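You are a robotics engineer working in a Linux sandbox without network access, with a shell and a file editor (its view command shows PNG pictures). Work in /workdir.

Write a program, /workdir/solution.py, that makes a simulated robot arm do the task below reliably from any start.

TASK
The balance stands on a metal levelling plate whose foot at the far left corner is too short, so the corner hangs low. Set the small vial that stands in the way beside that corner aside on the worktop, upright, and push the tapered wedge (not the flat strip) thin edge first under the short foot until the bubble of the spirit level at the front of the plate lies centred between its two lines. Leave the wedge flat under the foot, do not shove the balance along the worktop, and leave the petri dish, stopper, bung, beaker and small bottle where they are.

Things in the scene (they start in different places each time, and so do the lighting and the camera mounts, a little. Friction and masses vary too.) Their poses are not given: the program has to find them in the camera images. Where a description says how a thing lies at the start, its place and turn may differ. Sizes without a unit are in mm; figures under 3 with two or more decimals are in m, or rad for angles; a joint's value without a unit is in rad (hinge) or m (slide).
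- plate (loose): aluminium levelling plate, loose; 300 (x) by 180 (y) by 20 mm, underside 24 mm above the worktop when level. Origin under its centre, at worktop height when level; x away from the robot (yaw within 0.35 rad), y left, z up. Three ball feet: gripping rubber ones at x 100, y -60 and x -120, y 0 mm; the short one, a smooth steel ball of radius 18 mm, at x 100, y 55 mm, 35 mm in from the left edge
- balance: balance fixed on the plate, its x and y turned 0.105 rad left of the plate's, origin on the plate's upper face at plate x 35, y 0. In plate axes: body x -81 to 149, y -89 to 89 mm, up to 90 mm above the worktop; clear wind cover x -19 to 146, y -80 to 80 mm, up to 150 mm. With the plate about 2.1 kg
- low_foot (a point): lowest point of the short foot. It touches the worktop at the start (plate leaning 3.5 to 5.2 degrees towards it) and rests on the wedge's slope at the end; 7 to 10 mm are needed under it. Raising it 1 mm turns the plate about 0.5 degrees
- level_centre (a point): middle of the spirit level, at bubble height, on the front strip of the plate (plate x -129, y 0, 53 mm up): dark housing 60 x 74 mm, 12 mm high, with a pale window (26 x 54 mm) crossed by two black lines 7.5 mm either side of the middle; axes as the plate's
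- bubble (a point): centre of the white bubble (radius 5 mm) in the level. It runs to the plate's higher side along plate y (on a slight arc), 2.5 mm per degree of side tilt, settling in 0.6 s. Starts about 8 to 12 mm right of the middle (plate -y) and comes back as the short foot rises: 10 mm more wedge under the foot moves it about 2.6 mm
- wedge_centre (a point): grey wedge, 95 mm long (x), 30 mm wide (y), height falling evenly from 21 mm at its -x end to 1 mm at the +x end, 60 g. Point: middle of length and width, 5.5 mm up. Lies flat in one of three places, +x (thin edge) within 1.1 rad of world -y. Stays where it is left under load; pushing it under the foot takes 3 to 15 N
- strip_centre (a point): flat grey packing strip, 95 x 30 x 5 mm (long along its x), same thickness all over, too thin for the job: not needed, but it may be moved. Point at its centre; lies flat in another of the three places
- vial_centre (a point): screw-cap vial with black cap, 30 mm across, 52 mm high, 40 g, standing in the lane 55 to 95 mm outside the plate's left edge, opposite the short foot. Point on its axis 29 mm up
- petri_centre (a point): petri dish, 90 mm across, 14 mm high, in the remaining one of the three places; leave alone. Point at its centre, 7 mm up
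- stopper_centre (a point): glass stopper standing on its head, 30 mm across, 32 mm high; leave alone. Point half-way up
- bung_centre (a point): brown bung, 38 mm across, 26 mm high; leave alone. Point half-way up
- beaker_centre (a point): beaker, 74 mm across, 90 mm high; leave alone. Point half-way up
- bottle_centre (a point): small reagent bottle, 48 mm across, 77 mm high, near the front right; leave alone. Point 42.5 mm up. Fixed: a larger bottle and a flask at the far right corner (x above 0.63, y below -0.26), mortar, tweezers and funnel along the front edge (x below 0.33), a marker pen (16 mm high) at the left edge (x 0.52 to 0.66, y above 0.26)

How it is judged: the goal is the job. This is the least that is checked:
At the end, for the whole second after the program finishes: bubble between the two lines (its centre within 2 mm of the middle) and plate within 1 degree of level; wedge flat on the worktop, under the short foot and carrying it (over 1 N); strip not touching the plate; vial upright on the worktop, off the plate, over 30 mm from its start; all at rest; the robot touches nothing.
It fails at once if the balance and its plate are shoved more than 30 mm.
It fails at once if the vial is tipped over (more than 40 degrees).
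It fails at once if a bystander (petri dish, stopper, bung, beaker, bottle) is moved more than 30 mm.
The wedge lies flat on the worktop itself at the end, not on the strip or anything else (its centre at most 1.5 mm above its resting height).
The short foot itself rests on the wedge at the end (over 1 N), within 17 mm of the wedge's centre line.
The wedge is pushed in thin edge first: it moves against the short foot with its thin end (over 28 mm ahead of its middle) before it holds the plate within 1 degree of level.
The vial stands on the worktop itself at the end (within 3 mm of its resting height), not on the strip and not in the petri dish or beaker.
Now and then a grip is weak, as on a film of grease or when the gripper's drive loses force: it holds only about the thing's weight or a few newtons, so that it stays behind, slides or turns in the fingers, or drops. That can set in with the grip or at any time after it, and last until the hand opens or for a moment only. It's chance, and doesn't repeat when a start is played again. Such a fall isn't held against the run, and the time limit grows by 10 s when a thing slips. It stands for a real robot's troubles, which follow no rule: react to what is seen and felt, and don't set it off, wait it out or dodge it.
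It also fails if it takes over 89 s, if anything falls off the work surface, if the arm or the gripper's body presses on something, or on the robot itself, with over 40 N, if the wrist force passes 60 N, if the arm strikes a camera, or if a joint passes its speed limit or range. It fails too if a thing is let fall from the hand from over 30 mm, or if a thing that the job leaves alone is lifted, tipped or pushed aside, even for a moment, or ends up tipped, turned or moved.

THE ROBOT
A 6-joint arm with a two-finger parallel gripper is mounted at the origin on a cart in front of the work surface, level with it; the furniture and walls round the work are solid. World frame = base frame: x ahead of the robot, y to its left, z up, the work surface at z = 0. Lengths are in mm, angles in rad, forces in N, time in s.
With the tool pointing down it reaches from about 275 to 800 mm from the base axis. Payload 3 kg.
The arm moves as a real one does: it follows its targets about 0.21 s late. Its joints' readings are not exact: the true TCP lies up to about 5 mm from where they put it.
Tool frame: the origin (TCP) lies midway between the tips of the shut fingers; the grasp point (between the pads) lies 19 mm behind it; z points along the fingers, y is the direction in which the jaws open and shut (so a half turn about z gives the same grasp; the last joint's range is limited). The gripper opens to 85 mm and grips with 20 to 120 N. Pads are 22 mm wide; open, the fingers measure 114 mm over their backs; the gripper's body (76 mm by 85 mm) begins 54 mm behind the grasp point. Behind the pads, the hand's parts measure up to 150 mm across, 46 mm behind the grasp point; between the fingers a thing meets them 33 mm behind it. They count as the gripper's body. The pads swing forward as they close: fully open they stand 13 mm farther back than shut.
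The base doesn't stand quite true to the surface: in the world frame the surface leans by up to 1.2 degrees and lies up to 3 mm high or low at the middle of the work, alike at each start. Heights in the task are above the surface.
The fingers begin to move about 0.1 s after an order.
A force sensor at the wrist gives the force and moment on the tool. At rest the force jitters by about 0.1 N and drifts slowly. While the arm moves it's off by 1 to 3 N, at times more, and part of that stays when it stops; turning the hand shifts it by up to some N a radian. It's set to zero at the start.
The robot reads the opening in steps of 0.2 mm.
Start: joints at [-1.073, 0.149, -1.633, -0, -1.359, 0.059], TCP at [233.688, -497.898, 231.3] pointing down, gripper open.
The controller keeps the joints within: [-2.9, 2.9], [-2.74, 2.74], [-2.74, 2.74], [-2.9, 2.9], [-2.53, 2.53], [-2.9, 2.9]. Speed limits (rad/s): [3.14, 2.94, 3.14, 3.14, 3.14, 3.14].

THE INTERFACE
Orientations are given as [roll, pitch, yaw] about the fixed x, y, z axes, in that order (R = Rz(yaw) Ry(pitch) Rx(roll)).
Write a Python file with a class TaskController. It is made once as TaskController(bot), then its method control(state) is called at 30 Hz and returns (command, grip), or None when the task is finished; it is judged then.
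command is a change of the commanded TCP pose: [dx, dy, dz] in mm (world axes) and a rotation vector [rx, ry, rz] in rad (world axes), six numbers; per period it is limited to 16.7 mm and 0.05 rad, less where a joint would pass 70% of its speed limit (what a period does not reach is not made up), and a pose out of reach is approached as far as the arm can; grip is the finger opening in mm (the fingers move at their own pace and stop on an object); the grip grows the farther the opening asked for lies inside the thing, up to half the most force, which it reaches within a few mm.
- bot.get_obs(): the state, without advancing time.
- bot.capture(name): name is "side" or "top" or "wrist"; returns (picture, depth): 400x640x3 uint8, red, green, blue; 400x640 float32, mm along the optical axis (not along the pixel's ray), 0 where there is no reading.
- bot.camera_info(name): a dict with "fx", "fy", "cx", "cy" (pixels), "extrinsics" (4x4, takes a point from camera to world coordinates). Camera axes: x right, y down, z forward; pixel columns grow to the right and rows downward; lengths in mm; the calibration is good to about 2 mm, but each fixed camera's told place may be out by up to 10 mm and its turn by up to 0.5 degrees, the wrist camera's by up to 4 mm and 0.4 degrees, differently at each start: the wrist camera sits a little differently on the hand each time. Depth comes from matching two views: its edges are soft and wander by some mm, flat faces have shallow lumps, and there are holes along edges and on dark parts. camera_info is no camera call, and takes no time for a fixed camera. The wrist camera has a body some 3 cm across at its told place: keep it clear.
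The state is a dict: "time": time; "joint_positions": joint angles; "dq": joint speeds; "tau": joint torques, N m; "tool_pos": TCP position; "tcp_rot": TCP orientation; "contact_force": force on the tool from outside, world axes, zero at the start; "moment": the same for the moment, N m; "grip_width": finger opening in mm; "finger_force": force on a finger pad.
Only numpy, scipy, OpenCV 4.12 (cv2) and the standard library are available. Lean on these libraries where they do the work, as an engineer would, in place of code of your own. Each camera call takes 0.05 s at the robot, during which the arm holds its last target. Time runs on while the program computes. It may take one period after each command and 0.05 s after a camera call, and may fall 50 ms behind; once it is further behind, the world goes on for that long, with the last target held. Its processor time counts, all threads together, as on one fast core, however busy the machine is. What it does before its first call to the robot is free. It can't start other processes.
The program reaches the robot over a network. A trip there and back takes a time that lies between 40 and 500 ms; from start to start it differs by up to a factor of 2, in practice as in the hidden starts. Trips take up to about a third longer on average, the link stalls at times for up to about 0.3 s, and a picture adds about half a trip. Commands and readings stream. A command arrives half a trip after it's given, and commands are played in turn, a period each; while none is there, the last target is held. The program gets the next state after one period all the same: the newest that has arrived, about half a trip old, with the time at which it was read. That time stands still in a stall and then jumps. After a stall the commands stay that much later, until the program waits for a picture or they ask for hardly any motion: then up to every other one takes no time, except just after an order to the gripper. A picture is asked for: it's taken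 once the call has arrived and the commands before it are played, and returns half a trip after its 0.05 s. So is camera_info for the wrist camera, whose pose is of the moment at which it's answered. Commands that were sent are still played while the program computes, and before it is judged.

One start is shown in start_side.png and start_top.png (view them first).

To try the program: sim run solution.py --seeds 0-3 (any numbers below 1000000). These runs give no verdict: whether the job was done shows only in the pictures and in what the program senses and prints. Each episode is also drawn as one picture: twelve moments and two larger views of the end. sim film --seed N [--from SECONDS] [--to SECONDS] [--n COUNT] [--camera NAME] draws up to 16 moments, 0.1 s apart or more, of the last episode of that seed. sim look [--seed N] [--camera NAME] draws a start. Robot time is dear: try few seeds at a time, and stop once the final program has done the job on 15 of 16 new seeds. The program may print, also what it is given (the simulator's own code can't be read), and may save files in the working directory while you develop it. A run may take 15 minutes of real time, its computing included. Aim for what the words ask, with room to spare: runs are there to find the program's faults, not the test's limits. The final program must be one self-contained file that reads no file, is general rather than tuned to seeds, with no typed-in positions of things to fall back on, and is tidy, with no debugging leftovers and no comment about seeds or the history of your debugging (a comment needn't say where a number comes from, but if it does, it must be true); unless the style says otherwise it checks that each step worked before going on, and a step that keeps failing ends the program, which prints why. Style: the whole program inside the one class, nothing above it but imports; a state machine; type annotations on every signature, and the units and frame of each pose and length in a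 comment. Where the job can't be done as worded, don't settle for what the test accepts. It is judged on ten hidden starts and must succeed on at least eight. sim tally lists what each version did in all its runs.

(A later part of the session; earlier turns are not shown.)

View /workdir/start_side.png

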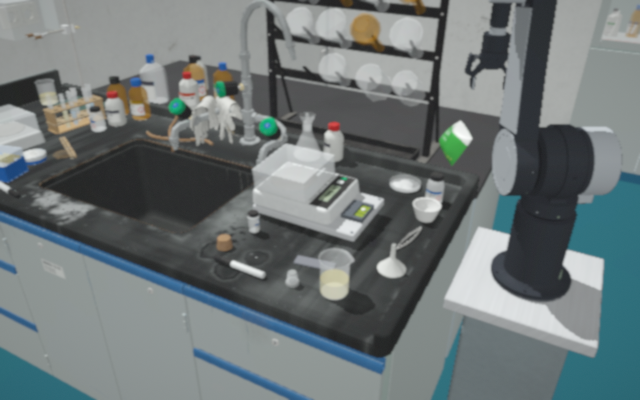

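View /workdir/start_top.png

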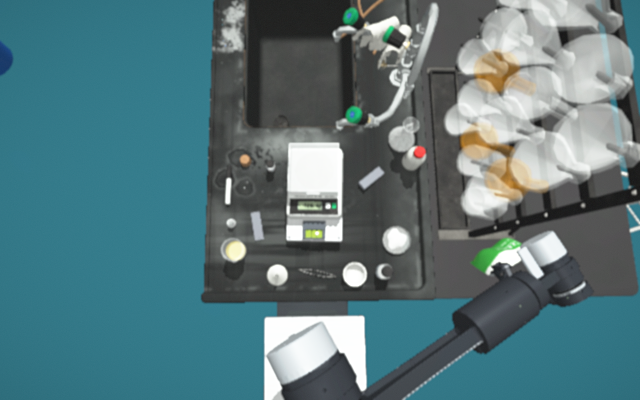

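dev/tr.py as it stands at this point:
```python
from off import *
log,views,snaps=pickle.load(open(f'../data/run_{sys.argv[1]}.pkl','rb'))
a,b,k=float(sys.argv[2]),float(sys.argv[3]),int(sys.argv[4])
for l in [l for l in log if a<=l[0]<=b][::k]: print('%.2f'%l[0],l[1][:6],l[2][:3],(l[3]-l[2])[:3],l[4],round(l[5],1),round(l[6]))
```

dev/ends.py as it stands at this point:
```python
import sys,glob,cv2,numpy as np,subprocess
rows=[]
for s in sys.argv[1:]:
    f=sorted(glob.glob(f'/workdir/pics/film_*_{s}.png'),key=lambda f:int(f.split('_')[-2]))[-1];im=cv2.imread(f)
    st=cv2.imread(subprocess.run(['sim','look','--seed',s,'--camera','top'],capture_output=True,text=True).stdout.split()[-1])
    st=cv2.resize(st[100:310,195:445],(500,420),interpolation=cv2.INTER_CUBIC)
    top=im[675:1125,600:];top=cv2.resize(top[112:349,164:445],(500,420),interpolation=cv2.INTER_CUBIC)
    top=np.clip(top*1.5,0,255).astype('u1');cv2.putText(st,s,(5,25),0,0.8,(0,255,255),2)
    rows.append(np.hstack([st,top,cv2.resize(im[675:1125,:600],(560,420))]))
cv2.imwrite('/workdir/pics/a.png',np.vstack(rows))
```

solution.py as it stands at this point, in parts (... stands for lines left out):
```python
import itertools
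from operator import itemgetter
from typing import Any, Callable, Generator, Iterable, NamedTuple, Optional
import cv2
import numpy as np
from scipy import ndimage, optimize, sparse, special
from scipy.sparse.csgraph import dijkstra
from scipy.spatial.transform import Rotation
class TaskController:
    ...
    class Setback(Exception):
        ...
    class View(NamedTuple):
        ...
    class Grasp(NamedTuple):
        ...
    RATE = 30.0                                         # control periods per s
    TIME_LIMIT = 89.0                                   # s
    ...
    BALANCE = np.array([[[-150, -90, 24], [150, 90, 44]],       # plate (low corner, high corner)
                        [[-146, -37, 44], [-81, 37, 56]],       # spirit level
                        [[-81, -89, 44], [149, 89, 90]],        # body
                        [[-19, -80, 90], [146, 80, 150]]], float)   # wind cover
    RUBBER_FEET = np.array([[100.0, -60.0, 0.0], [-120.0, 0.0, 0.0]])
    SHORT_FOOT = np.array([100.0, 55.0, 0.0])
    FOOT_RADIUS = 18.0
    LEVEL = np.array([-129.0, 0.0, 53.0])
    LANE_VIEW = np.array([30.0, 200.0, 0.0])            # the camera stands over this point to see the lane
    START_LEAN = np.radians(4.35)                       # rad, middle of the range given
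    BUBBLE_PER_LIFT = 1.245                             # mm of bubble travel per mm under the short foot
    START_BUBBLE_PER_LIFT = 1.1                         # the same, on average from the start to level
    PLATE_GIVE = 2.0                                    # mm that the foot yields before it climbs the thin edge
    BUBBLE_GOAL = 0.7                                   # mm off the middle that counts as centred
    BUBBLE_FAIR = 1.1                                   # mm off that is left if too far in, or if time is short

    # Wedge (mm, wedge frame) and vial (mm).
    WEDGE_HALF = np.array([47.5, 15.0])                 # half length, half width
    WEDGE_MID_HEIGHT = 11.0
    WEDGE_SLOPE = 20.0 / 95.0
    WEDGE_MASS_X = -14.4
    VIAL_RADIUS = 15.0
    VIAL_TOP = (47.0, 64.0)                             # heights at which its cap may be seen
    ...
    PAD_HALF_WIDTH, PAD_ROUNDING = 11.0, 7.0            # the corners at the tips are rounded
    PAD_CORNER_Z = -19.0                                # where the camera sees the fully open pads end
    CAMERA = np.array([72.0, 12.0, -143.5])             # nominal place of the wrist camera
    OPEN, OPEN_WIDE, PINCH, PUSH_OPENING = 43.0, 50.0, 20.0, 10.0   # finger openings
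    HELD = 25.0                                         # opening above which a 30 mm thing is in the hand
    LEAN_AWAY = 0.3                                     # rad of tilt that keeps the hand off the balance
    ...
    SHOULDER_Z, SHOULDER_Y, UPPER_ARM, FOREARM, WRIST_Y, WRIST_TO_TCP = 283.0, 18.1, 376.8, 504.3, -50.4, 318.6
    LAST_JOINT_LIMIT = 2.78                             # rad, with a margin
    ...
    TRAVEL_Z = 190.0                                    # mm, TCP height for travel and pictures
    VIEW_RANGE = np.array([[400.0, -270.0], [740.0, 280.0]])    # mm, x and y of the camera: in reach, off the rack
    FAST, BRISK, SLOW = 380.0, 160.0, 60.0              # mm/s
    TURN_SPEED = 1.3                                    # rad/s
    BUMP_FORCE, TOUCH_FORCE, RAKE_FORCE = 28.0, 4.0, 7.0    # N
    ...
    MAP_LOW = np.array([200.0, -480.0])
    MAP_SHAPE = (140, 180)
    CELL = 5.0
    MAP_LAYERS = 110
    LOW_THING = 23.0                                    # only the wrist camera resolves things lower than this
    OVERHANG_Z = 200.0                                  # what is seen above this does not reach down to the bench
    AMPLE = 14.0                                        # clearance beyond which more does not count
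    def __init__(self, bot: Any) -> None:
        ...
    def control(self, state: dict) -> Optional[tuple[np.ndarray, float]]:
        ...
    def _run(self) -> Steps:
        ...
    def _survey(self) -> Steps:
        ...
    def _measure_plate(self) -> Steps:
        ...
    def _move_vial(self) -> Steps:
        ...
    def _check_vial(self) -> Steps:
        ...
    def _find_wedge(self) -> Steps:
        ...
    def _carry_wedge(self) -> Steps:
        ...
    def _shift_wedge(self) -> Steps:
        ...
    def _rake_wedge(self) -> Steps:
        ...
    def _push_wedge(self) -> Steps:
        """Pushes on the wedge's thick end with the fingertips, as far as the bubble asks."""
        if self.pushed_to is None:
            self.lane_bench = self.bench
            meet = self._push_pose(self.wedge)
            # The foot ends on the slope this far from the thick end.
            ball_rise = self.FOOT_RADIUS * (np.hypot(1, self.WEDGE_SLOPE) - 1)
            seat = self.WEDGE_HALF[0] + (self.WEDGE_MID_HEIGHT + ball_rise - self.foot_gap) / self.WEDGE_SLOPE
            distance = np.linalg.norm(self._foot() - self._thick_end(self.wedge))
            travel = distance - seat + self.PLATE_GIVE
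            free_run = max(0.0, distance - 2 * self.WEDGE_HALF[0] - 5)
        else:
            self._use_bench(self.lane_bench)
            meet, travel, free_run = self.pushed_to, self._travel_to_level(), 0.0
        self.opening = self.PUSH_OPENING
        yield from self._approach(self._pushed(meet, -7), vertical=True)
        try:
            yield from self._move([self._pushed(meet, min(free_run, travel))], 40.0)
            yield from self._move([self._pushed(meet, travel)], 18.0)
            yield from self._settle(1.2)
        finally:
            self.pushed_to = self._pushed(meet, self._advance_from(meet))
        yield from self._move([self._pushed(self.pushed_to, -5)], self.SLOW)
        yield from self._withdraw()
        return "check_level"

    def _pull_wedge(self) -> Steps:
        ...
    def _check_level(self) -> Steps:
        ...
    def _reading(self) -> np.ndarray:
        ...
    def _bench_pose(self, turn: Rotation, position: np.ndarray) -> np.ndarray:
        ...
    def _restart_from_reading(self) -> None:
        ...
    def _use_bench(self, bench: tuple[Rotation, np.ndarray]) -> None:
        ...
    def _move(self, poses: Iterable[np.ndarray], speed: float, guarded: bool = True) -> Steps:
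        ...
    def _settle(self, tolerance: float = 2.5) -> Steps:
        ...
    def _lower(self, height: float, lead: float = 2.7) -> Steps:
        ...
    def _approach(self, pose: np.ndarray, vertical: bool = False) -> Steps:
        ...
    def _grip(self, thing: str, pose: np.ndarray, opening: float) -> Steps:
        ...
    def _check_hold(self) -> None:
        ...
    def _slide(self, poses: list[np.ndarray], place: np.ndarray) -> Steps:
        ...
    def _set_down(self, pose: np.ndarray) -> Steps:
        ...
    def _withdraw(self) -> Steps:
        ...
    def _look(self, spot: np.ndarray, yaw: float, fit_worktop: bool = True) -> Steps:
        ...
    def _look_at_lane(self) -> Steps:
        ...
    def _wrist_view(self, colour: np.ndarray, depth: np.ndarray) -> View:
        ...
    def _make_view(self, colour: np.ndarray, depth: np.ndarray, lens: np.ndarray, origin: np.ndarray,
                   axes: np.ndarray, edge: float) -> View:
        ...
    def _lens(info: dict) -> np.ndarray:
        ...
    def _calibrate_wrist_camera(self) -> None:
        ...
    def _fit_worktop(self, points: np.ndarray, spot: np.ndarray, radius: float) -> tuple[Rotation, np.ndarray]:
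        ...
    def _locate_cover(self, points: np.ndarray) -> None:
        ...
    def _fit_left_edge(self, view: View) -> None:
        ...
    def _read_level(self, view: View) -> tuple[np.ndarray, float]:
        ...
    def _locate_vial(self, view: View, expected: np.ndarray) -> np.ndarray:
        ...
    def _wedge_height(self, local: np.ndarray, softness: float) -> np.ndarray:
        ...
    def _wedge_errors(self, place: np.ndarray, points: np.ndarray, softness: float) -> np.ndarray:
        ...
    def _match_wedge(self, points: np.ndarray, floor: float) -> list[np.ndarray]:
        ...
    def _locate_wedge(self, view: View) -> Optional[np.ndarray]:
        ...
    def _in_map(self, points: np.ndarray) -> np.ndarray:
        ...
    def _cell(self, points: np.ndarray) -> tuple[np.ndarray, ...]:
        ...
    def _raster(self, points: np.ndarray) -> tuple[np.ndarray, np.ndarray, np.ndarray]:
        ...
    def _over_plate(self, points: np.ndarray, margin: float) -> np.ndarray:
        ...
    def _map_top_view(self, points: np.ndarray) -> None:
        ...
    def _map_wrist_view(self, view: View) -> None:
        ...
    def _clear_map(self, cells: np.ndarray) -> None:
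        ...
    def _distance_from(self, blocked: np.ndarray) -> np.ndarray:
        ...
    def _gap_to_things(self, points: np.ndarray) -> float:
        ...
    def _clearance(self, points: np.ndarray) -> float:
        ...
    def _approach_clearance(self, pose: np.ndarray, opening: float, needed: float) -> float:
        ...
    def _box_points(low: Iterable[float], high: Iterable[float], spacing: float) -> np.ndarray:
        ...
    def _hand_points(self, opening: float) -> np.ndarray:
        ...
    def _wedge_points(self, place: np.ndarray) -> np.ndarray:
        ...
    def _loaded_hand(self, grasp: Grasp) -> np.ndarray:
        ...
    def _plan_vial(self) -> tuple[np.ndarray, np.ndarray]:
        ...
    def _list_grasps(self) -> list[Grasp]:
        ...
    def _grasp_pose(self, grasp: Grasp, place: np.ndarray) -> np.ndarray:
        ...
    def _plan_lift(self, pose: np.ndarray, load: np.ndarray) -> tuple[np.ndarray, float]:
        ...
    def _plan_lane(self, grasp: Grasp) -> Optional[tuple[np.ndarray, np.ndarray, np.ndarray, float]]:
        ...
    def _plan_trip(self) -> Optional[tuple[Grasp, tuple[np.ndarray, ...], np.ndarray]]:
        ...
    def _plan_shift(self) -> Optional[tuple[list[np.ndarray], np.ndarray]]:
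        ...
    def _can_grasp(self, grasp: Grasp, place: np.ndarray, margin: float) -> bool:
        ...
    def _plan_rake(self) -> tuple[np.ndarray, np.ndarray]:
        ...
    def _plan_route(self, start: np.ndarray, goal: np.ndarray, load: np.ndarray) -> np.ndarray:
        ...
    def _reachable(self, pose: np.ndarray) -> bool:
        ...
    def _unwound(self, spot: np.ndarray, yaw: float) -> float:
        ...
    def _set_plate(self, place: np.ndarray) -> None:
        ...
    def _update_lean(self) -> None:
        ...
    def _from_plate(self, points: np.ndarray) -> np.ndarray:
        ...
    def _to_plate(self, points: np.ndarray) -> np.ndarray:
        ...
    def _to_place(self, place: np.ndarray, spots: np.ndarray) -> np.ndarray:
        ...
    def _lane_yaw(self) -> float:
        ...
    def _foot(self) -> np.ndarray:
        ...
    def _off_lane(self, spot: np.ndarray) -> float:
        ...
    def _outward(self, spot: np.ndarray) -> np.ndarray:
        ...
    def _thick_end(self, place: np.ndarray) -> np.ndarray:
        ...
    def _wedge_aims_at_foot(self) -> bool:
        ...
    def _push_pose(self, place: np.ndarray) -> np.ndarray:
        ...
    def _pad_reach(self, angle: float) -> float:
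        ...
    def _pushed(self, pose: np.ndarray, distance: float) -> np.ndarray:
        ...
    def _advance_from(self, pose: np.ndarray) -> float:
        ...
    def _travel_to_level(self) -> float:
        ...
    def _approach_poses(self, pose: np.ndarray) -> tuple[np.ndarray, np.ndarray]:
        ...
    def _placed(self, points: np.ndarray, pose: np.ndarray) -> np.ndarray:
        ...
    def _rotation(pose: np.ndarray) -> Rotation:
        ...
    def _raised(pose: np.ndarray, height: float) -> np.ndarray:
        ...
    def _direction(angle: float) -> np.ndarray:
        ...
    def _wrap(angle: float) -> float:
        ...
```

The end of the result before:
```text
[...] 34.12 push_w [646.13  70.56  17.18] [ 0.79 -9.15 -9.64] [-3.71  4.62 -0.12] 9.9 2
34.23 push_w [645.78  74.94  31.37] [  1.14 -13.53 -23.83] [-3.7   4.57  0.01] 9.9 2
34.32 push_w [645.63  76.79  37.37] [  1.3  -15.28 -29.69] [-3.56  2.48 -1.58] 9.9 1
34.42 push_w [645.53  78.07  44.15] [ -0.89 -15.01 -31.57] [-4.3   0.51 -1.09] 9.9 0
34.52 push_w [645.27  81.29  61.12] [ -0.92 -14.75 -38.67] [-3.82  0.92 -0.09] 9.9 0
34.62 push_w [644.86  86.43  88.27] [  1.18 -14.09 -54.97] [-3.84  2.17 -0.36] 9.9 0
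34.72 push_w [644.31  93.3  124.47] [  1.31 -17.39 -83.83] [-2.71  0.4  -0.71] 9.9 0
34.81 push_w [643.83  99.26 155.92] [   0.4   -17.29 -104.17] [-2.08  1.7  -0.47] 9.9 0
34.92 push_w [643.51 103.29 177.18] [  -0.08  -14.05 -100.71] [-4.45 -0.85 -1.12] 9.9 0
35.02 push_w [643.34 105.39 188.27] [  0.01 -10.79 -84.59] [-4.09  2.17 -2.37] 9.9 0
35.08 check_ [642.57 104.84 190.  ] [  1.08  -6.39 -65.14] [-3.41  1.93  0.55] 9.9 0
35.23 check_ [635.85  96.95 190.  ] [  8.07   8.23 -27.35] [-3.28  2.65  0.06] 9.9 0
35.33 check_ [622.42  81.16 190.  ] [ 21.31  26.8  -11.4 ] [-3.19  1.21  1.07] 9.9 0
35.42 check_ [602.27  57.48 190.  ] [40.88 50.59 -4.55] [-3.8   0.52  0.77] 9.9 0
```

```bash
cd /workdir/dev; python3 tr.py 114e_fast2 29.3 32 2; echo; python3 tr.py 105e_fast 36.6 39 2
```

```text
29.32 push_w [638.41 176.38   6.99] [ 0.36 -0.25 14.8 ] [-4.82  0.57 -0.02] 9.9 0
29.40 push_w [638.41 176.38   6.99] [ 0.09 -0.33  9.34] [-3.63  1.1  -0.73] 9.9 0
29.46 push_w [638.41 176.38   6.99] [-0.02 -0.35  6.12] [-3.25  1.44 -0.93] 9.9 0
29.53 push_w [638.41 176.38   6.99] [-0.05 -0.34  3.36] [-3.06  1.05 -1.09] 9.9 0
29.60 push_w [638.44 175.92   6.99] [-0.05  0.14  2.05] [-3.13  0.94 -0.68] 9.9 0
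29.66 push_w [638.62 173.66   6.99] [-0.14  2.45  1.51] [-3.34  0.75 -0.59] 9.9 0
29.73 push_w [638.93 169.58   6.99] [-0.34  6.59  1.21] [-3.48  1.21 -0.27] 9.9 0
29.78 push_w [639.37 163.69   6.99] [-0.75 12.51  1.1 ] [-3.51  1.26 -0.41] 9.9 0
29.87 push_w [639.96 155.98   6.99] [-1.38 20.17  0.9 ] [-3.46  1.31 -0.47] 9.9 0
29.93 push_w [640.68 146.46   6.99] [-2.35 29.52  0.47] [-3.31  1.22 -0.69] 9.9 0
30.00 push_w [641.44 136.49   6.99] [-3.93 38.96 -0.75] [-3.18  1.89  0.48] 9.9 0
30.06 push_w [642.2  126.52   6.99] [-5.41 46.83 -2.32] [-3.53  1.66  0.73] 9.9 0
30.13 push_w [642.96 116.55   6.99] [-6.59 50.39 -4.5 ] [-2.9   2.41 -0.24] 9.9 0
30.19 push_w [643.72 106.58   6.99] [-6.85 53.35 -4.76] [-4.03  0.99 -0.83] 9.9 0
30.26 push_w [644.48  96.61   6.99] [-6.23 54.08 -3.7 ] [-3.19  2.04  1.13] 9.9 0
30.32 push_w [645.14  87.95   6.99] [-5.23 52.87 -2.18] [-3.4   2.25  0.32] 9.9 0
30.40 push_w [645.66  81.1    6.99] [-4.11 48.32 -0.82] [-2.67  1.8  -0.31] 9.9 0
30.47 push_w [646.04  76.07   6.99] [-3.33 43.18 -0.13] [-1.9   1.82 -1.43] 9.9 0
30.53 push_w [646.29  72.85   6.99] [-2.65 36.35  0.21] [-2.74  0.85 -0.97] 9.9 0
30.59 push_w [646.39  71.44   6.99] [-2.03 29.67  0.36] [-2.92  7.04  2.09] 9.9 3
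30.67 push_w [646.4   71.3    6.99] [-1.18 20.93  0.47] [-3.44  4.94  0.41] 9.9 2
30.73 push_w [646.45  70.7    6.99] [-0.83 15.3   0.56] [-4.35  4.57 -1.17] 9.9 2
30.80 push_w [646.53  69.63   6.99] [-0.6  10.02  0.52] [-3.6   5.5  -1.99] 9.9 2
30.86 push_w [646.62  68.43   6.99] [-0.52  7.82  0.45] [-3.81  4.01 -1.71] 9.9 2
30.93 push_w [646.71  67.23   6.99] [-0.46  6.57  0.42] [-3.54  4.53 -2.01] 9.9 2
30.99 push_w [646.8   66.04   6.99] [-0.44  6.31  0.42] [-3.69  4.13 -1.77] 9.9 2
31.06 push_w [646.89  64.84   6.99] [-0.42  6.42  0.42] [-3.85  4.49 -2.02] 9.9 2
31.13 push_w [646.99  63.64   6.99] [-0.42  6.38  0.42] [-3.61  4.1  -1.67] 9.9 2
31.20 push_w [647.07  62.49   6.99] [-0.44  6.36  0.43] [-3.95  4.45 -2.02] 9.9 2
31.25 push_w [647.13  61.73   6.99] [-0.43  6.2   0.44] [-3.94  4.55 -1.58] 9.9 2
31.33 push_w [647.15  61.45   6.99] [-0.31  4.93  0.49] [-3.53  4.63 -1.73] 9.9 2
31.40 push_w [647.15  61.45   6.99] [-0.21  3.68  0.52] [-3.98  4.5  -1.66] 9.9 2
31.47 push_w [647.15  61.45   6.99] [-0.12  2.45  0.52] [-4.1   4.47 -2.11] 9.9 2
31.52 push_w [647.15  61.45   6.99] [-0.05  1.52  0.53] [-3.92  4.2  -1.47] 9.9 2
31.59 push_w [647.1   62.11   6.99] [0.06 0.05 0.55] [-3.89  4.31 -1.77] 9.9 2
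31.67 push_w [646.86  65.34   6.99] [ 0.35 -3.7   0.56] [-3.58  4.47 -1.66] 9.9 2
31.73 push_w [646.72  67.15   6.99] [ 0.51 -5.72  0.56] [-3.59  4.32 -1.54] 9.9 2
31.80 push_w [646.65  68.09  10.05] [ 0.59 -6.74 -2.5 ] [-3.66  4.18 -1.65] 9.9 2
31.87 push_w [646.48  70.29  17.18] [ 0.76 -8.95 -9.62] [-3.66  4.31 -1.47] 9.9 2
31.93 push_w [646.24  73.42  27.34] [  1.   -12.08 -19.78] [-3.65  4.35 -1.5 ] 9.9 2
31.99 push_w [646.08  75.6   34.39] [  1.16 -14.26 -26.84] [-3.63  4.4  -1.6 ] 9.9 2

36.62 push_w [647.28 205.78   6.99] [-0.05 -0.27  6.91] [-1.57 -3.58  0.36] 9.9 0
36.69 push_w [647.28 205.78   6.99] [-0.09 -0.3   4.09] [-2.37 -3.13  0.27] 9.9 0
36.76 push_w [647.27 205.5    6.99] [-0.07 -0.02  2.42] [-1.91 -3.29  0.53] 9.9 0
36.83 push_w [647.26 204.14   6.99] [0.04 1.38 1.61] [-1.74 -3.44  0.68] 9.9 0
36.89 push_w [647.22 201.69   6.99] [0.17 3.89 1.27] [-2.18 -3.47  0.56] 9.9 0
36.96 push_w [647.18 198.14   6.99] [0.28 7.45 1.11] [-2.13 -3.32  0.45] 9.9 0
37.02 push_w [647.12 193.5    6.99] [ 0.3  12.05  0.93] [-2.02 -3.19  0.57] 9.9 0
37.09 push_w [647.05 187.78   6.99] [ 0.04 17.55  0.41] [-2.27 -3.08  0.42] 9.9 0
37.16 push_w [646.97 181.78   6.99] [-0.64 23.07 -0.67] [-1.38 -2.64  0.97] 9.9 0
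37.23 push_w [646.9  175.78   6.99] [-1.82 28.19 -2.39] [-2.17 -2.33  1.07] 9.9 0
37.29 push_w [646.82 169.78   6.99] [-2.85 31.24 -4.42] [-1.56 -3.15  0.92] 9.9 0
37.36 push_w [646.75 163.8    6.99] [-2.96 32.26 -4.88] [-1.37 -3.41 -0.42] 9.9 0
37.42 push_w [646.68 158.66   6.99] [-2.23 31.44 -3.81] [-1.4  -2.74 -0.12] 9.9 0
37.48 push_w [646.63 154.62   6.99] [-1.37 29.96 -2.45] [-1.15 -2.22  1.48] 9.9 0
37.56 push_w [646.59 151.66   6.99] [-0.43 26.17 -1.02] [-0.91  2.65  0.64] 9.9 3
37.62 push_w [646.57 149.79   6.99] [ 0.06 22.61 -0.26] [-0.53  1.53 -0.82] 9.9 2
37.69 push_w [646.56 149.02   6.99] [ 0.24 17.33  0.28] [-2.08  0.12 -0.73] 9.9 2
37.77 push_w [646.56 148.66   6.99] [ 0.19 11.68  0.42] [-1.61  0.92 -0.2 ] 9.9 2
37.82 push_w [646.55 147.82   6.99] [0.14 9.26 0.39] [-0.96  1.15 -0.4 ] 9.9 2
37.89 push_w [646.53 146.62   6.99] [0.1  6.71 0.38] [-1.22 -0.07 -0.69] 9.9 2
37.96 push_w [646.52 145.42   6.99] [0.12 5.72 0.4 ] [-1.95  0.36 -1.23] 9.9 2
38.02 push_w [646.5  144.22   6.99] [0.15 5.57 0.43] [-2.1   0.86 -0.83] 9.9 2
38.08 push_w [646.49 143.02   6.99] [0.16 5.9  0.42] [-2.22  0.98 -1.11] 9.9 2
38.16 push_w [646.47 141.82   6.99] [0.21 5.94 0.52] [-2.06  0.85 -0.93] 9.9 2
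38.23 push_w [646.46 140.62   6.99] [0.22 6.19 0.53] [-1.96  0.49 -0.82] 9.9 2
38.29 push_w [646.44 139.62   6.99] [0.18 6.05 0.51] [-2.4   0.45 -0.86] 9.9 2
38.36 push_w [646.44 139.1    6.99] [0.15 5.35 0.52] [-2.09  0.5  -1.14] 9.9 2
38.42 push_w [646.44 139.02   6.99] [0.12 4.2  0.51] [-1.87  0.46 -1.  ] 9.9 2
38.49 push_w [646.44 139.02   6.99] [0.11 2.98 0.52] [-1.98  0.16 -0.81] 9.9 2
38.56 push_w [646.44 139.02   6.99] [0.09 1.84 0.52] [-2.25  0.49 -0.35] 9.9 2
38.62 push_w [646.44 139.69   6.99] [0.06 0.26 0.52] [-2.23  0.61 -0.73] 9.9 2
38.69 push_w [646.49 143.     6.99] [ 0.02 -3.64  0.53] [-1.86  0.67 -1.03] 9.9 2
38.76 push_w [646.51 144.95   6.99] [ 0.01 -5.9   0.54] [-1.95  0.68 -1.22] 9.9 2
38.82 push_w [646.52 145.9   10.05] [-0.   -6.97 -2.52] [-1.97  0.63 -1.28] 9.9 2
38.89 push_w [646.55 148.1   17.18] [-0.03 -9.17 -9.66] [-1.99  0.54 -1.27] 9.9 2
38.95 push_w [646.59 151.24  27.34] [ -0.07 -12.31 -19.8 ] [-1.89  0.45 -1.09] 9.9 2
```

```bash
cd /workdir && python3 - <<'E'
s=open('solution.py').read()
def R(a,b):
    global s
    assert s.count(a)==1,a
    s=s.replace(a,b)
R('''        """Pushes on the wedge's thick end with the fingertips, as far as the bubble asks."""
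''','''        """Pushes on the wedge's thick end with the fingertips, as far as the bubble asks.

        Only the last 10 mm are slow: pushed briskly, the blunt thin edge gets under the foot before the plate
        has time to slide away from it."""
''')
R('''            free_run = max(0.0, distance - 2 * self.WEDGE_HALF[0] - 5)
''','')
R('meet, travel, free_run = self.pushed_to, self._travel_to_level(), 0.0','meet, travel = self.pushed_to, self._travel_to_level()')
R('yield from self._move([self._pushed(meet, min(free_run, travel))], 40.0)','yield from self._move([self._pushed(meet, max(travel - 10, min(travel, 0)))], 110.0)')
R('PLATE_GIVE = 2.0 ','PLATE_GIVE = 1.0 ')
open('solution.py','w').write(s)
E
sed -n 331,358p solution.py; run(){ for s in "$@"; do sim run solution.py --seeds $s > data/f_$s.txt 2>&1 & done; wait; for s in "$@"; do grep -v -e '^1 run' -e printed: -e drawn data/f_$s.txt; done; }; run 200 201 202 203; sim tally | tail -1; python3 dev/ends.py 200 201 202 203
```

View /workdir/pics/a.png

```text
    def _push_wedge(self) -> Steps:
        """Pushes on the wedge's thick end with the fingertips, as far as the bubble asks.

        Only the last 10 mm are slow: pushed briskly, the blunt thin edge gets under the foot before the plate
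        has time to slide away from it."""
        if self.pushed_to is None:
            self.lane_bench = self.bench
            meet = self._push_pose(self.wedge)
            # The foot ends on the slope this far from the thick end.
            ball_rise = self.FOOT_RADIUS * (np.hypot(1, self.WEDGE_SLOPE) - 1)
            seat = self.WEDGE_HALF[0] + (self.WEDGE_MID_HEIGHT + ball_rise - self.foot_gap) / self.WEDGE_SLOPE
            distance = np.linalg.norm(self._foot() - self._thick_end(self.wedge))
            travel = distance - seat + self.PLATE_GIVE
        else:
            self._use_bench(self.lane_bench)
            meet, travel = self.pushed_to, self._travel_to_level()
        self.opening = self.PUSH_OPENING
        yield from self._approach(self._pushed(meet, -7), vertical=True)
        try:
            yield from self._move([self._pushed(meet, max(travel - 10, min(travel, 0)))], 110.0)
            yield from self._move([self._pushed(meet, travel)], 18.0)
            yield from self._settle(1.2)
        finally:
            self.pushed_to = self._pushed(meet, self._advance_from(meet))
        yield from self._move([self._pushed(self.pushed_to, -5)], self.SLOW)
        yield from self._withdraw()
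        return "check_level"

seed 200: ran (40.06 s, 1.12 s of it while the program computed)
  peaks (forces smoothed over 0.04 s; joint_speed as a share of its limit): {'wrist_N': 24.96, 'joint_speed': 0.41}
    done at 38.7 s: the bubble is +0.26 mm off the middle
seed 201: ran (37.53 s, 1.17 s of it while the program computed)
  peaks (forces smoothed over 0.04 s; joint_speed as a share of its limit): {'wrist_N': 20.41, 'joint_speed': 0.44}
    done at 36.2 s: the bubble is -0.14 mm off the middle
seed 202: ran (35.88 s, 1.38 s of it while the program computed)
  peaks (forces smoothed over 0.04 s; joint_speed as a share of its limit): {'wrist_N': 18.05, 'joint_speed': 0.43}
    done at 34.5 s: the bubble is -0.25 mm off the middle
seed 203: ran (41.47 s, 1.15 s of it while the program computed)
  peaks (forces smoothed over 0.04 s; joint_speed as a share of its limit): {'wrist_N': 19.72, 'joint_speed': 0.41}
    done at 40.1 s: the bubble is +0.10 mm off the middle
version 37, solution.py as it stands: 4 runs, on seeds 200-203; peak wrist force 25 N, highest fall 0 mm, largest shift of a thing to be left alone 7 mm
```

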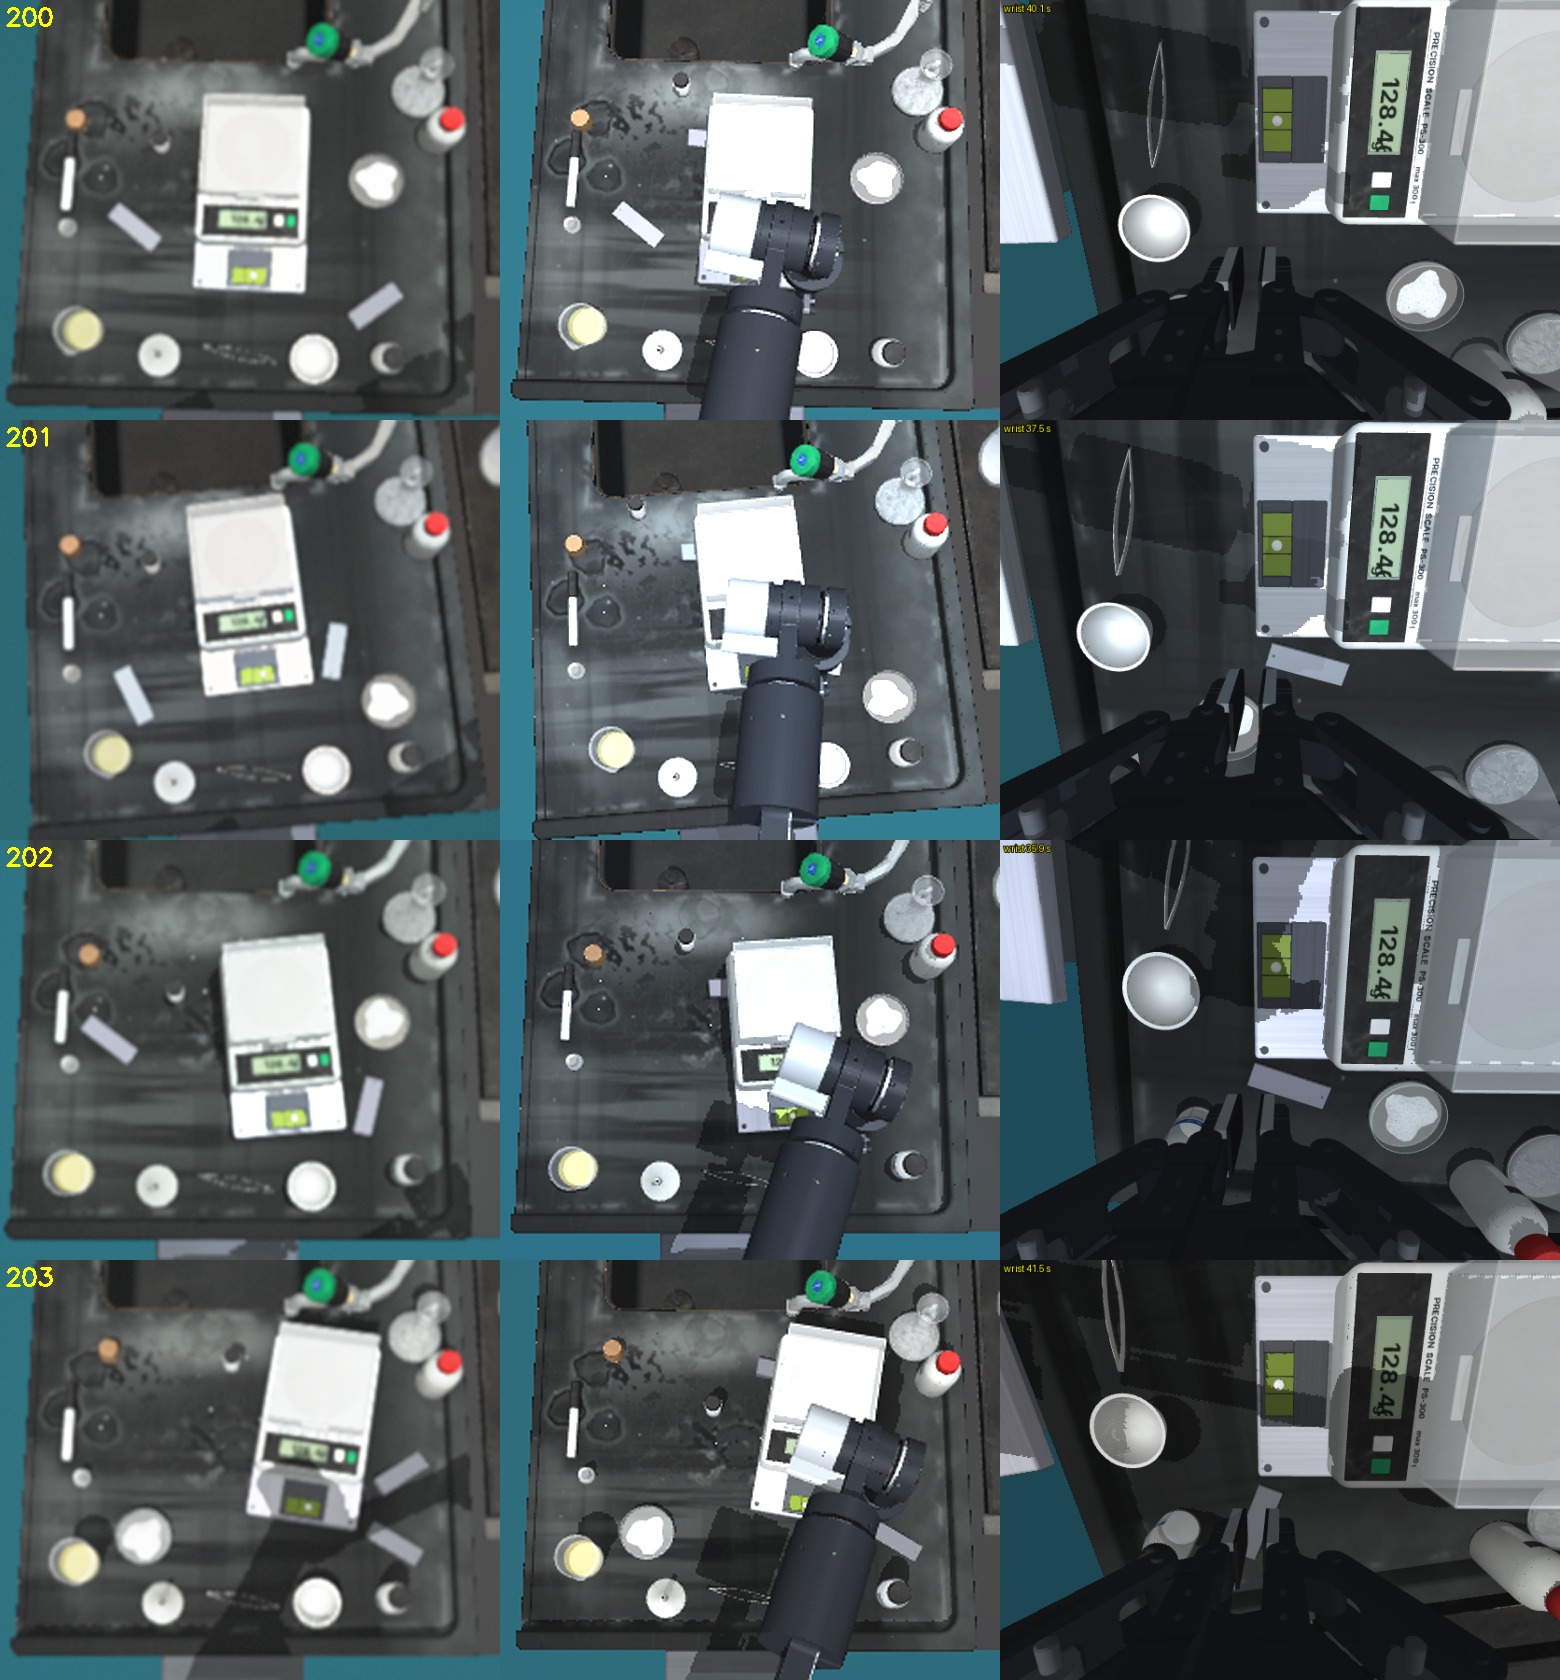

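```bash
cd /workdir && sim film --seed 201 --from 0 --to 100 --n 2 --camera top; python3 -c "
import cv2,glob,os
f=max(glob.glob('pics/part*201.png'),key=os.path.getmtime);im=cv2.imread(f)
cv2.imwrite('pics/b.png',cv2.resize((im[110:220,800:940]*1.0).astype('u1'),None,fx=6,fy=6,interpolation=cv2.INTER_CUBIC))"; run(){ for s in "$@"; do sim run solution.py --seeds $s > data/f_$s.txt 2>&1 & done; wait; for s in "$@"; do grep -v -e '^1 run' -e printed: -e drawn data/f_$s.txt; done; }; run 204 205 206 207; sim tally | tail -1; python3 dev/ends.py 204 205 206 207
```

View /workdir/pics/b.png

View /workdir/pics/a.png

```text
picture: /workdir/pics/part_20_201.png
seed 204: ran (50.08 s, 1.39 s of it while the program computed)
  peaks (forces smoothed over 0.04 s; joint_speed as a share of its limit): {'wrist_N': 20.24, 'joint_speed': 0.4}
    done at 48.7 s: the bubble is +0.16 mm off the middle
seed 205: ran (53.34 s, 1.19 s of it while the program computed)
  peaks (forces smoothed over 0.04 s; joint_speed as a share of its limit): {'wrist_N': 13.4, 'joint_speed': 0.49}
    done at 52.0 s: the bubble is +0.17 mm off the middle
seed 206: ran (46.57 s, 1.32 s of it while the program computed)
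  peaks (forces smoothed over 0.04 s; joint_speed as a share of its limit): {'wrist_N': 19.95, 'joint_speed': 0.41}
    done at 45.2 s: the bubble is -0.14 mm off the middle
seed 207: ran (39.44 s, 3.86 s of it while the program computed)
  peaks (forces smoothed over 0.04 s; joint_speed as a share of its limit): {'wrist_N': 23.72, 'joint_speed': 0.41}
    30.9 s, rake_wedge: the wedge lies where the hand cannot get at it
    34.3 s, rake_wedge: the wedge lies where the hand cannot get at it
    giving up: rake_wedge has not worked in 3 tries
version 37, solution.py as it stands: 8 runs, on seeds 200-207; peak wrist force 25 N, highest fall 0 mm, largest shift of a thing to be left alone 8 mm
```

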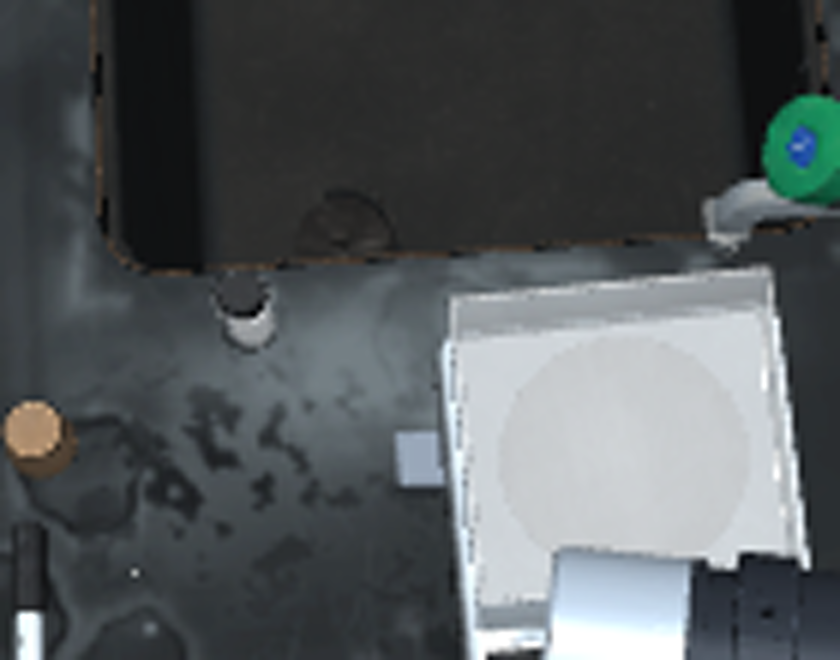

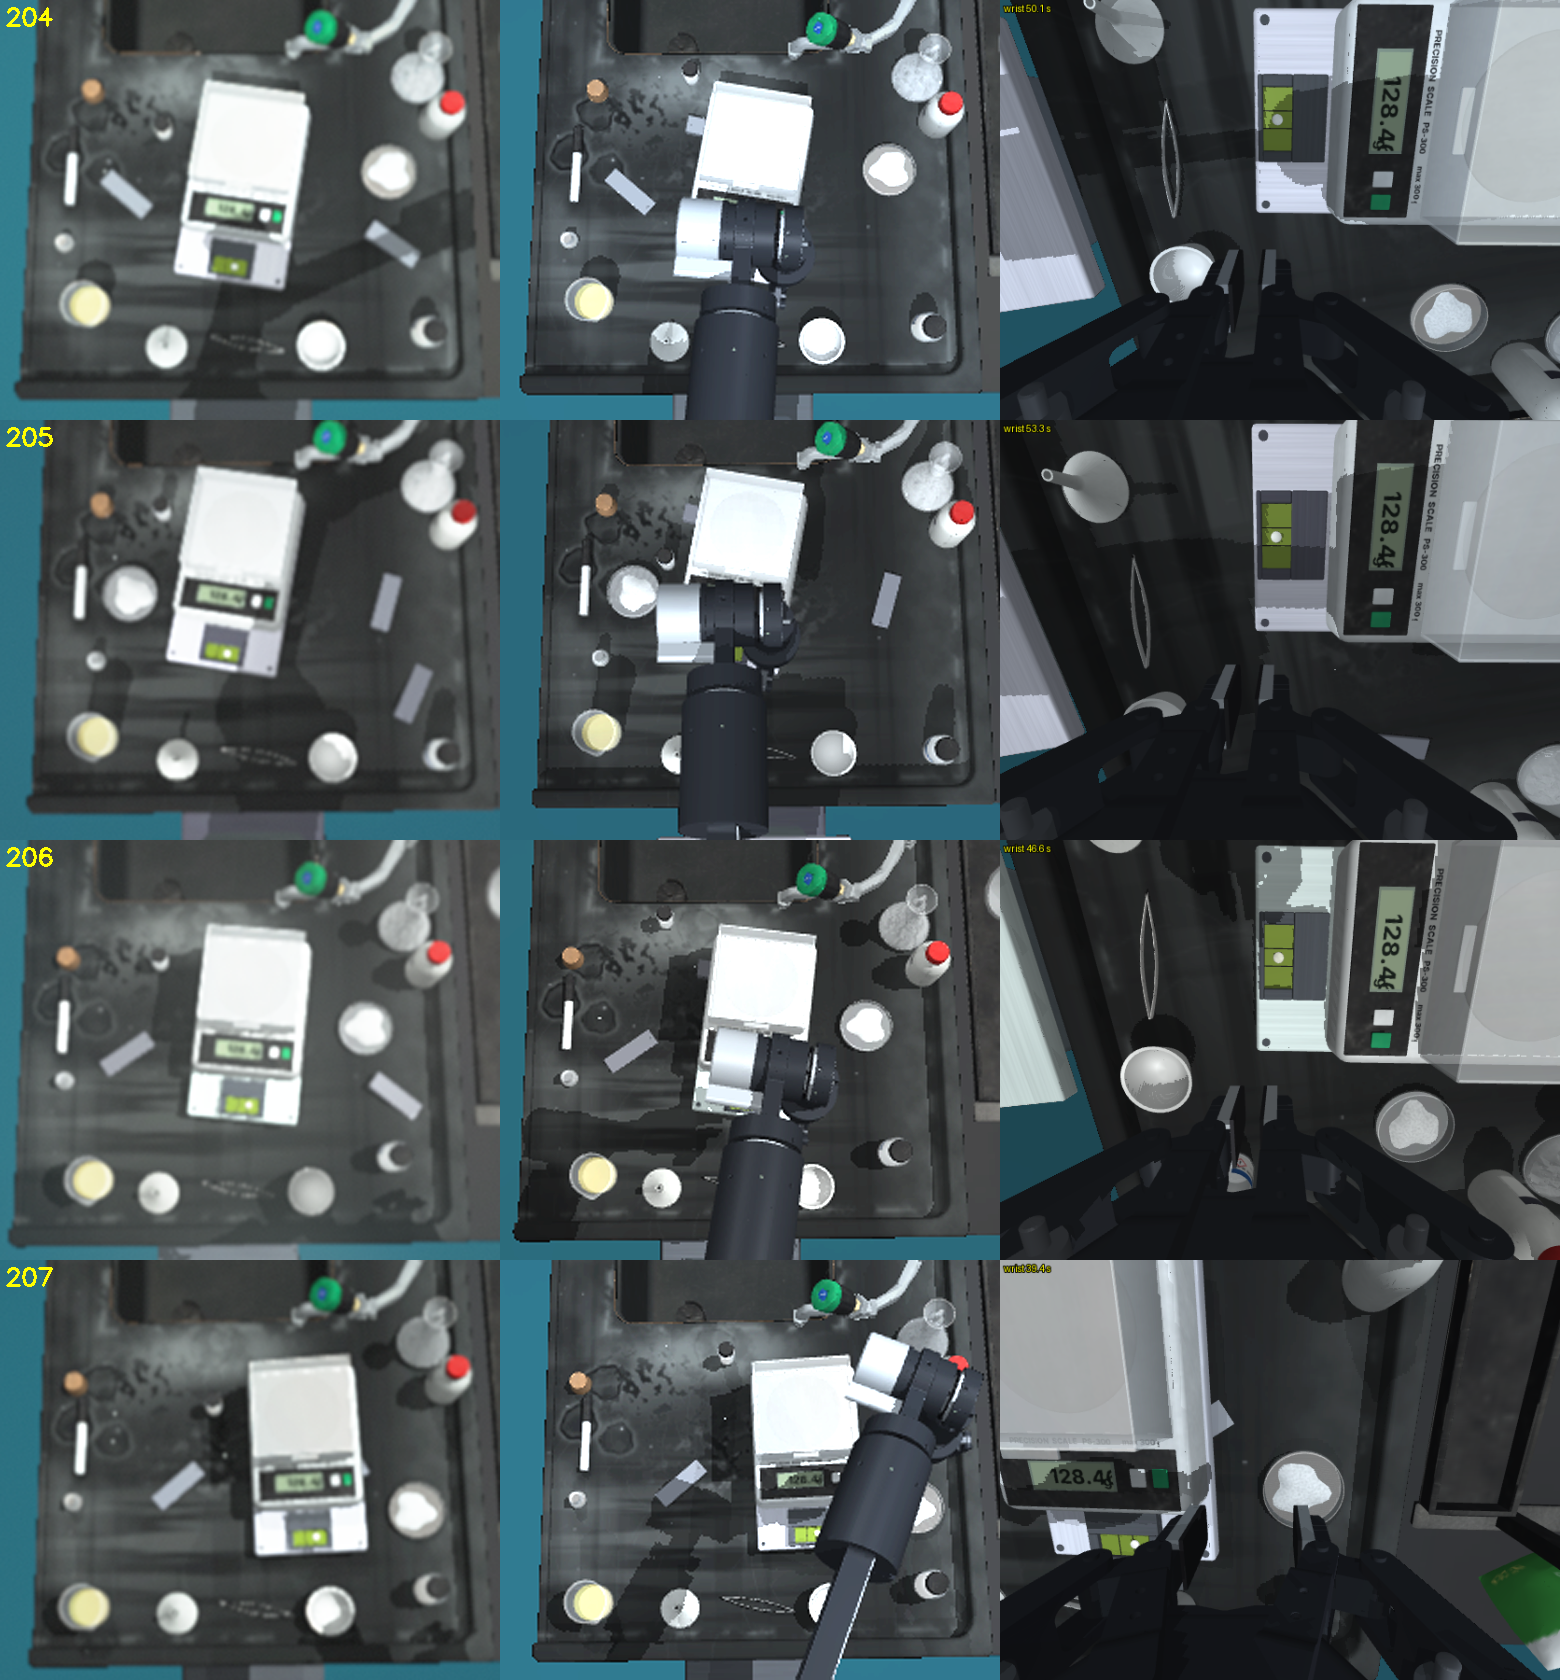

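```bash
cd /workdir && sim film --seed 207 --from 15 --to 31 --n 12 --camera wrist; cat data/out_26.txt data/out_19.txt; cat dev/snap.py
```

```text
picture: /workdir/pics/part_21_207.png
seed 26: ran (55.04 s, 3.55 s of it while the program computed)
  peaks (forces smoothed over 0.04 s; joint_speed as a share of its limit): {'wrist_N': 24.22, 'joint_speed': 0.42}
  printed:
    [0.0] survey
       mount [  74.97   13.17 -142.89] plate [ 544.62 -101.42    0.11] hints [array([717.5, 262.5])]
    [0.0] measure_plate
       plate [ 553.16 -109.94    0.09] [ 8.54 -8.52 -0.02] bubble -9.67 vial [100.39 150.77]
    [5.7] move_vial
       grip [639.44  42.92  17.     1.43   0.3    0.  ]
       lower to 17.0: False at 19.4 0.4s [-0.56 -0.01 -0.27]
       width 28.4 39.7
       lower to 18.0: False at 20.4 0.8s [-0.52 -0.33 -0.31]
    [13.2] check_vial
       vial [187.51 128.64]
    [14.7] find_wedge
       wedge [ 13.5  -61.11] heading -1.353
    [19.2] carry_wedge
    [19.2] shift_wedge
    [19.2] rake_wedge
       rake (array([ 569.81, -210.12,    3.2 ,   -1.49,    0.15,    0.  ]), array([-19.33, -43.94]))
       lower to 0.0: False at 1.4 1.9s [-0.03 -0.1   1.88]
    24.9 s, rake_wedge: the fingertips did not meet the wedge
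    [26.0] find_wedge
       wedge [ 12.31 -59.68] heading -1.375
    [28.5] carry_wedge
    [28.5] shift_wedge
    [28.5] rake_wedge
       rake (array([ 574.36, -206.8 ,    3.4 ,   -1.49,    0.25,    0.  ]), array([ 33.34, -22.1 ]))
       lower to 0.0: True at 2.3 1.7s [-0.46  0.71  4.69]
    [38.7] find_wedge
       wedge [ 15.81 -59.47] heading -1.291
    [41.1] carry_wedge
    [41.1] shift_wedge
    [41.1] rake_wedge
       rake (array([ 574.48, -208.33,    3.04,   -1.49,    0.25,    0.  ]), array([ 26.67, -17.68]))
       lower to 0.0: True at 1.7 1.8s [-0.11  1.16  4.28]
    [50.8] find_wedge
       wedge [ 17.35 -60.04] heading -1.107
    [53.3] carry_wedge
    [53.3] shift_wedge
    giving up: rake_wedge has not worked in 3 tries
seed 26 drawn, picture: /workdir/pics/film_55_26.png
1 run
seed 19: ran (33.56 s, 4.5 s of it while the program computed)
  peaks (forces smoothed over 0.04 s; joint_speed as a share of its limit): {'wrist_N': 10.79, 'joint_speed': 0.42}
  printed:
    [0.0] survey
       mount [  72.85   14.42 -143.63] plate [569.34 -83.47  -0.26] hints [array([442.5, 302.5])]
    [0.0] measure_plate
       plate [558.65 -94.71  -0.28] [-10.69 -11.24  -0.01] bubble -8.27 vial [104.88 162.29]
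    [5.9] move_vial
       grip [699.42  28.75  17.     0.77   0.3    0.  ]
       lower to 17.0: False at 19.3 0.5s [-0.95 -0.49 -0.05]
       width 27.9 59.2
       lower to 18.0: False at 20.5 1.5s [-1.07 -0.25 -0.35]
    [14.7] check_vial
       vial [ 16.31 215.51]
    [16.4] find_wedge
       wedge [ 23.16 -53.53] heading -1.136
    [21.0] carry_wedge
    [21.0] shift_wedge
    [21.0] rake_wedge
    21.0 s, rake_wedge: the wedge lies where the hand cannot get at it
    [21.0] find_wedge
       wedge [ 20.91 -55.57] heading -1.080
    [24.7] carry_wedge
    [24.7] shift_wedge
    [24.7] rake_wedge
    24.7 s, rake_wedge: the wedge lies where the hand cannot get at it
    [24.7] find_wedge
       wedge [ 20.92 -54.69] heading -1.071
    [28.3] carry_wedge
    [28.3] shift_wedge
    [28.3] rake_wedge
    28.3 s, rake_wedge: the wedge lies where the hand cannot get at it
    [28.3] find_wedge
       wedge [ 20.26 -54.82] heading -1.069
    [31.7] carry_wedge
    [31.7] shift_wedge
    giving up: rake_wedge has not worked in 3 tries
seed 19 drawn, picture: /workdir/pics/film_53_19.png
1 run
from off import *
def load(seed,kind=('fetch_wedge','carry_wedge'),n=0):
    log,views,snaps=pickle.load(open(f'/workdir/data/run_{seed}.pkl','rb'))
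    c=TC(None);c.__dict__.update([s for k,s in snaps if k in kind][n]);c._clear_map(np.zeros(c.MAP_SHAPE,bool));return c,views
def draw(c,polys=()):
    im=cv2.applyColorMap(np.clip(c.heights*2+(c.heights>0)*30,0,255).astype(np.uint8),cv2.COLORMAP_TURBO);im[~c.seen&(c.heights==0)]=90
    im[c.overhang[:85].any(0)]=(255,0,255)
    im=cv2.resize(im,None,fx=5,fy=5,interpolation=cv2.INTER_NEAREST)
    px=lambda p:(int(p[1]+480),int(p[0]-200))
    cv2.polylines(im,[np.array([px(c._from_plate(np.array([x,y,44.]))) for x,y in((-150,-90),(150,-90),(150,90),(-150,90))])],True,(255,255,255))
    for p in c._wedge_points(c.wedge):cv2.circle(im,px(p),2,(255,255,255),-1)
    for P in polys:
        for p in P:cv2.circle(im,px(p),1,(0,255,0),-1)
    return im[::-1,::-1]
if __name__=='__main__':
  ims=[]
  for seed in sys.argv[1:]:
    c,views=load(*([seed] if ':' not in seed else [seed.split(':')[0],('carry_wedge',),int(seed.split(':')[1])]));t=time.process_time();tr=c._plan_trip();P=[]
    if tr:
        print(seed,'trip',np.array(tr[0]),*tr[1]);P=[c._plan_route(tr[1][1],tr[1][2],c._loaded_hand(tr[0]))]
    elif (sh:=c._plan_shift()): print(seed,'shift',sh)
    else:
        try: r=c._plan_rake();print(seed,'rake',r,c._approach_clearance(r[0],0.0,0));P=[c._placed(c.hands[0.0],r[0])]
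        except TC.Setback as e: print(seed,e)
    print(time.process_time()-t);ims.append(draw(c,P))
  cv2.imwrite('../pics/a.png',np.hstack(ims))
```

View /workdir/pics/part_21_207.png

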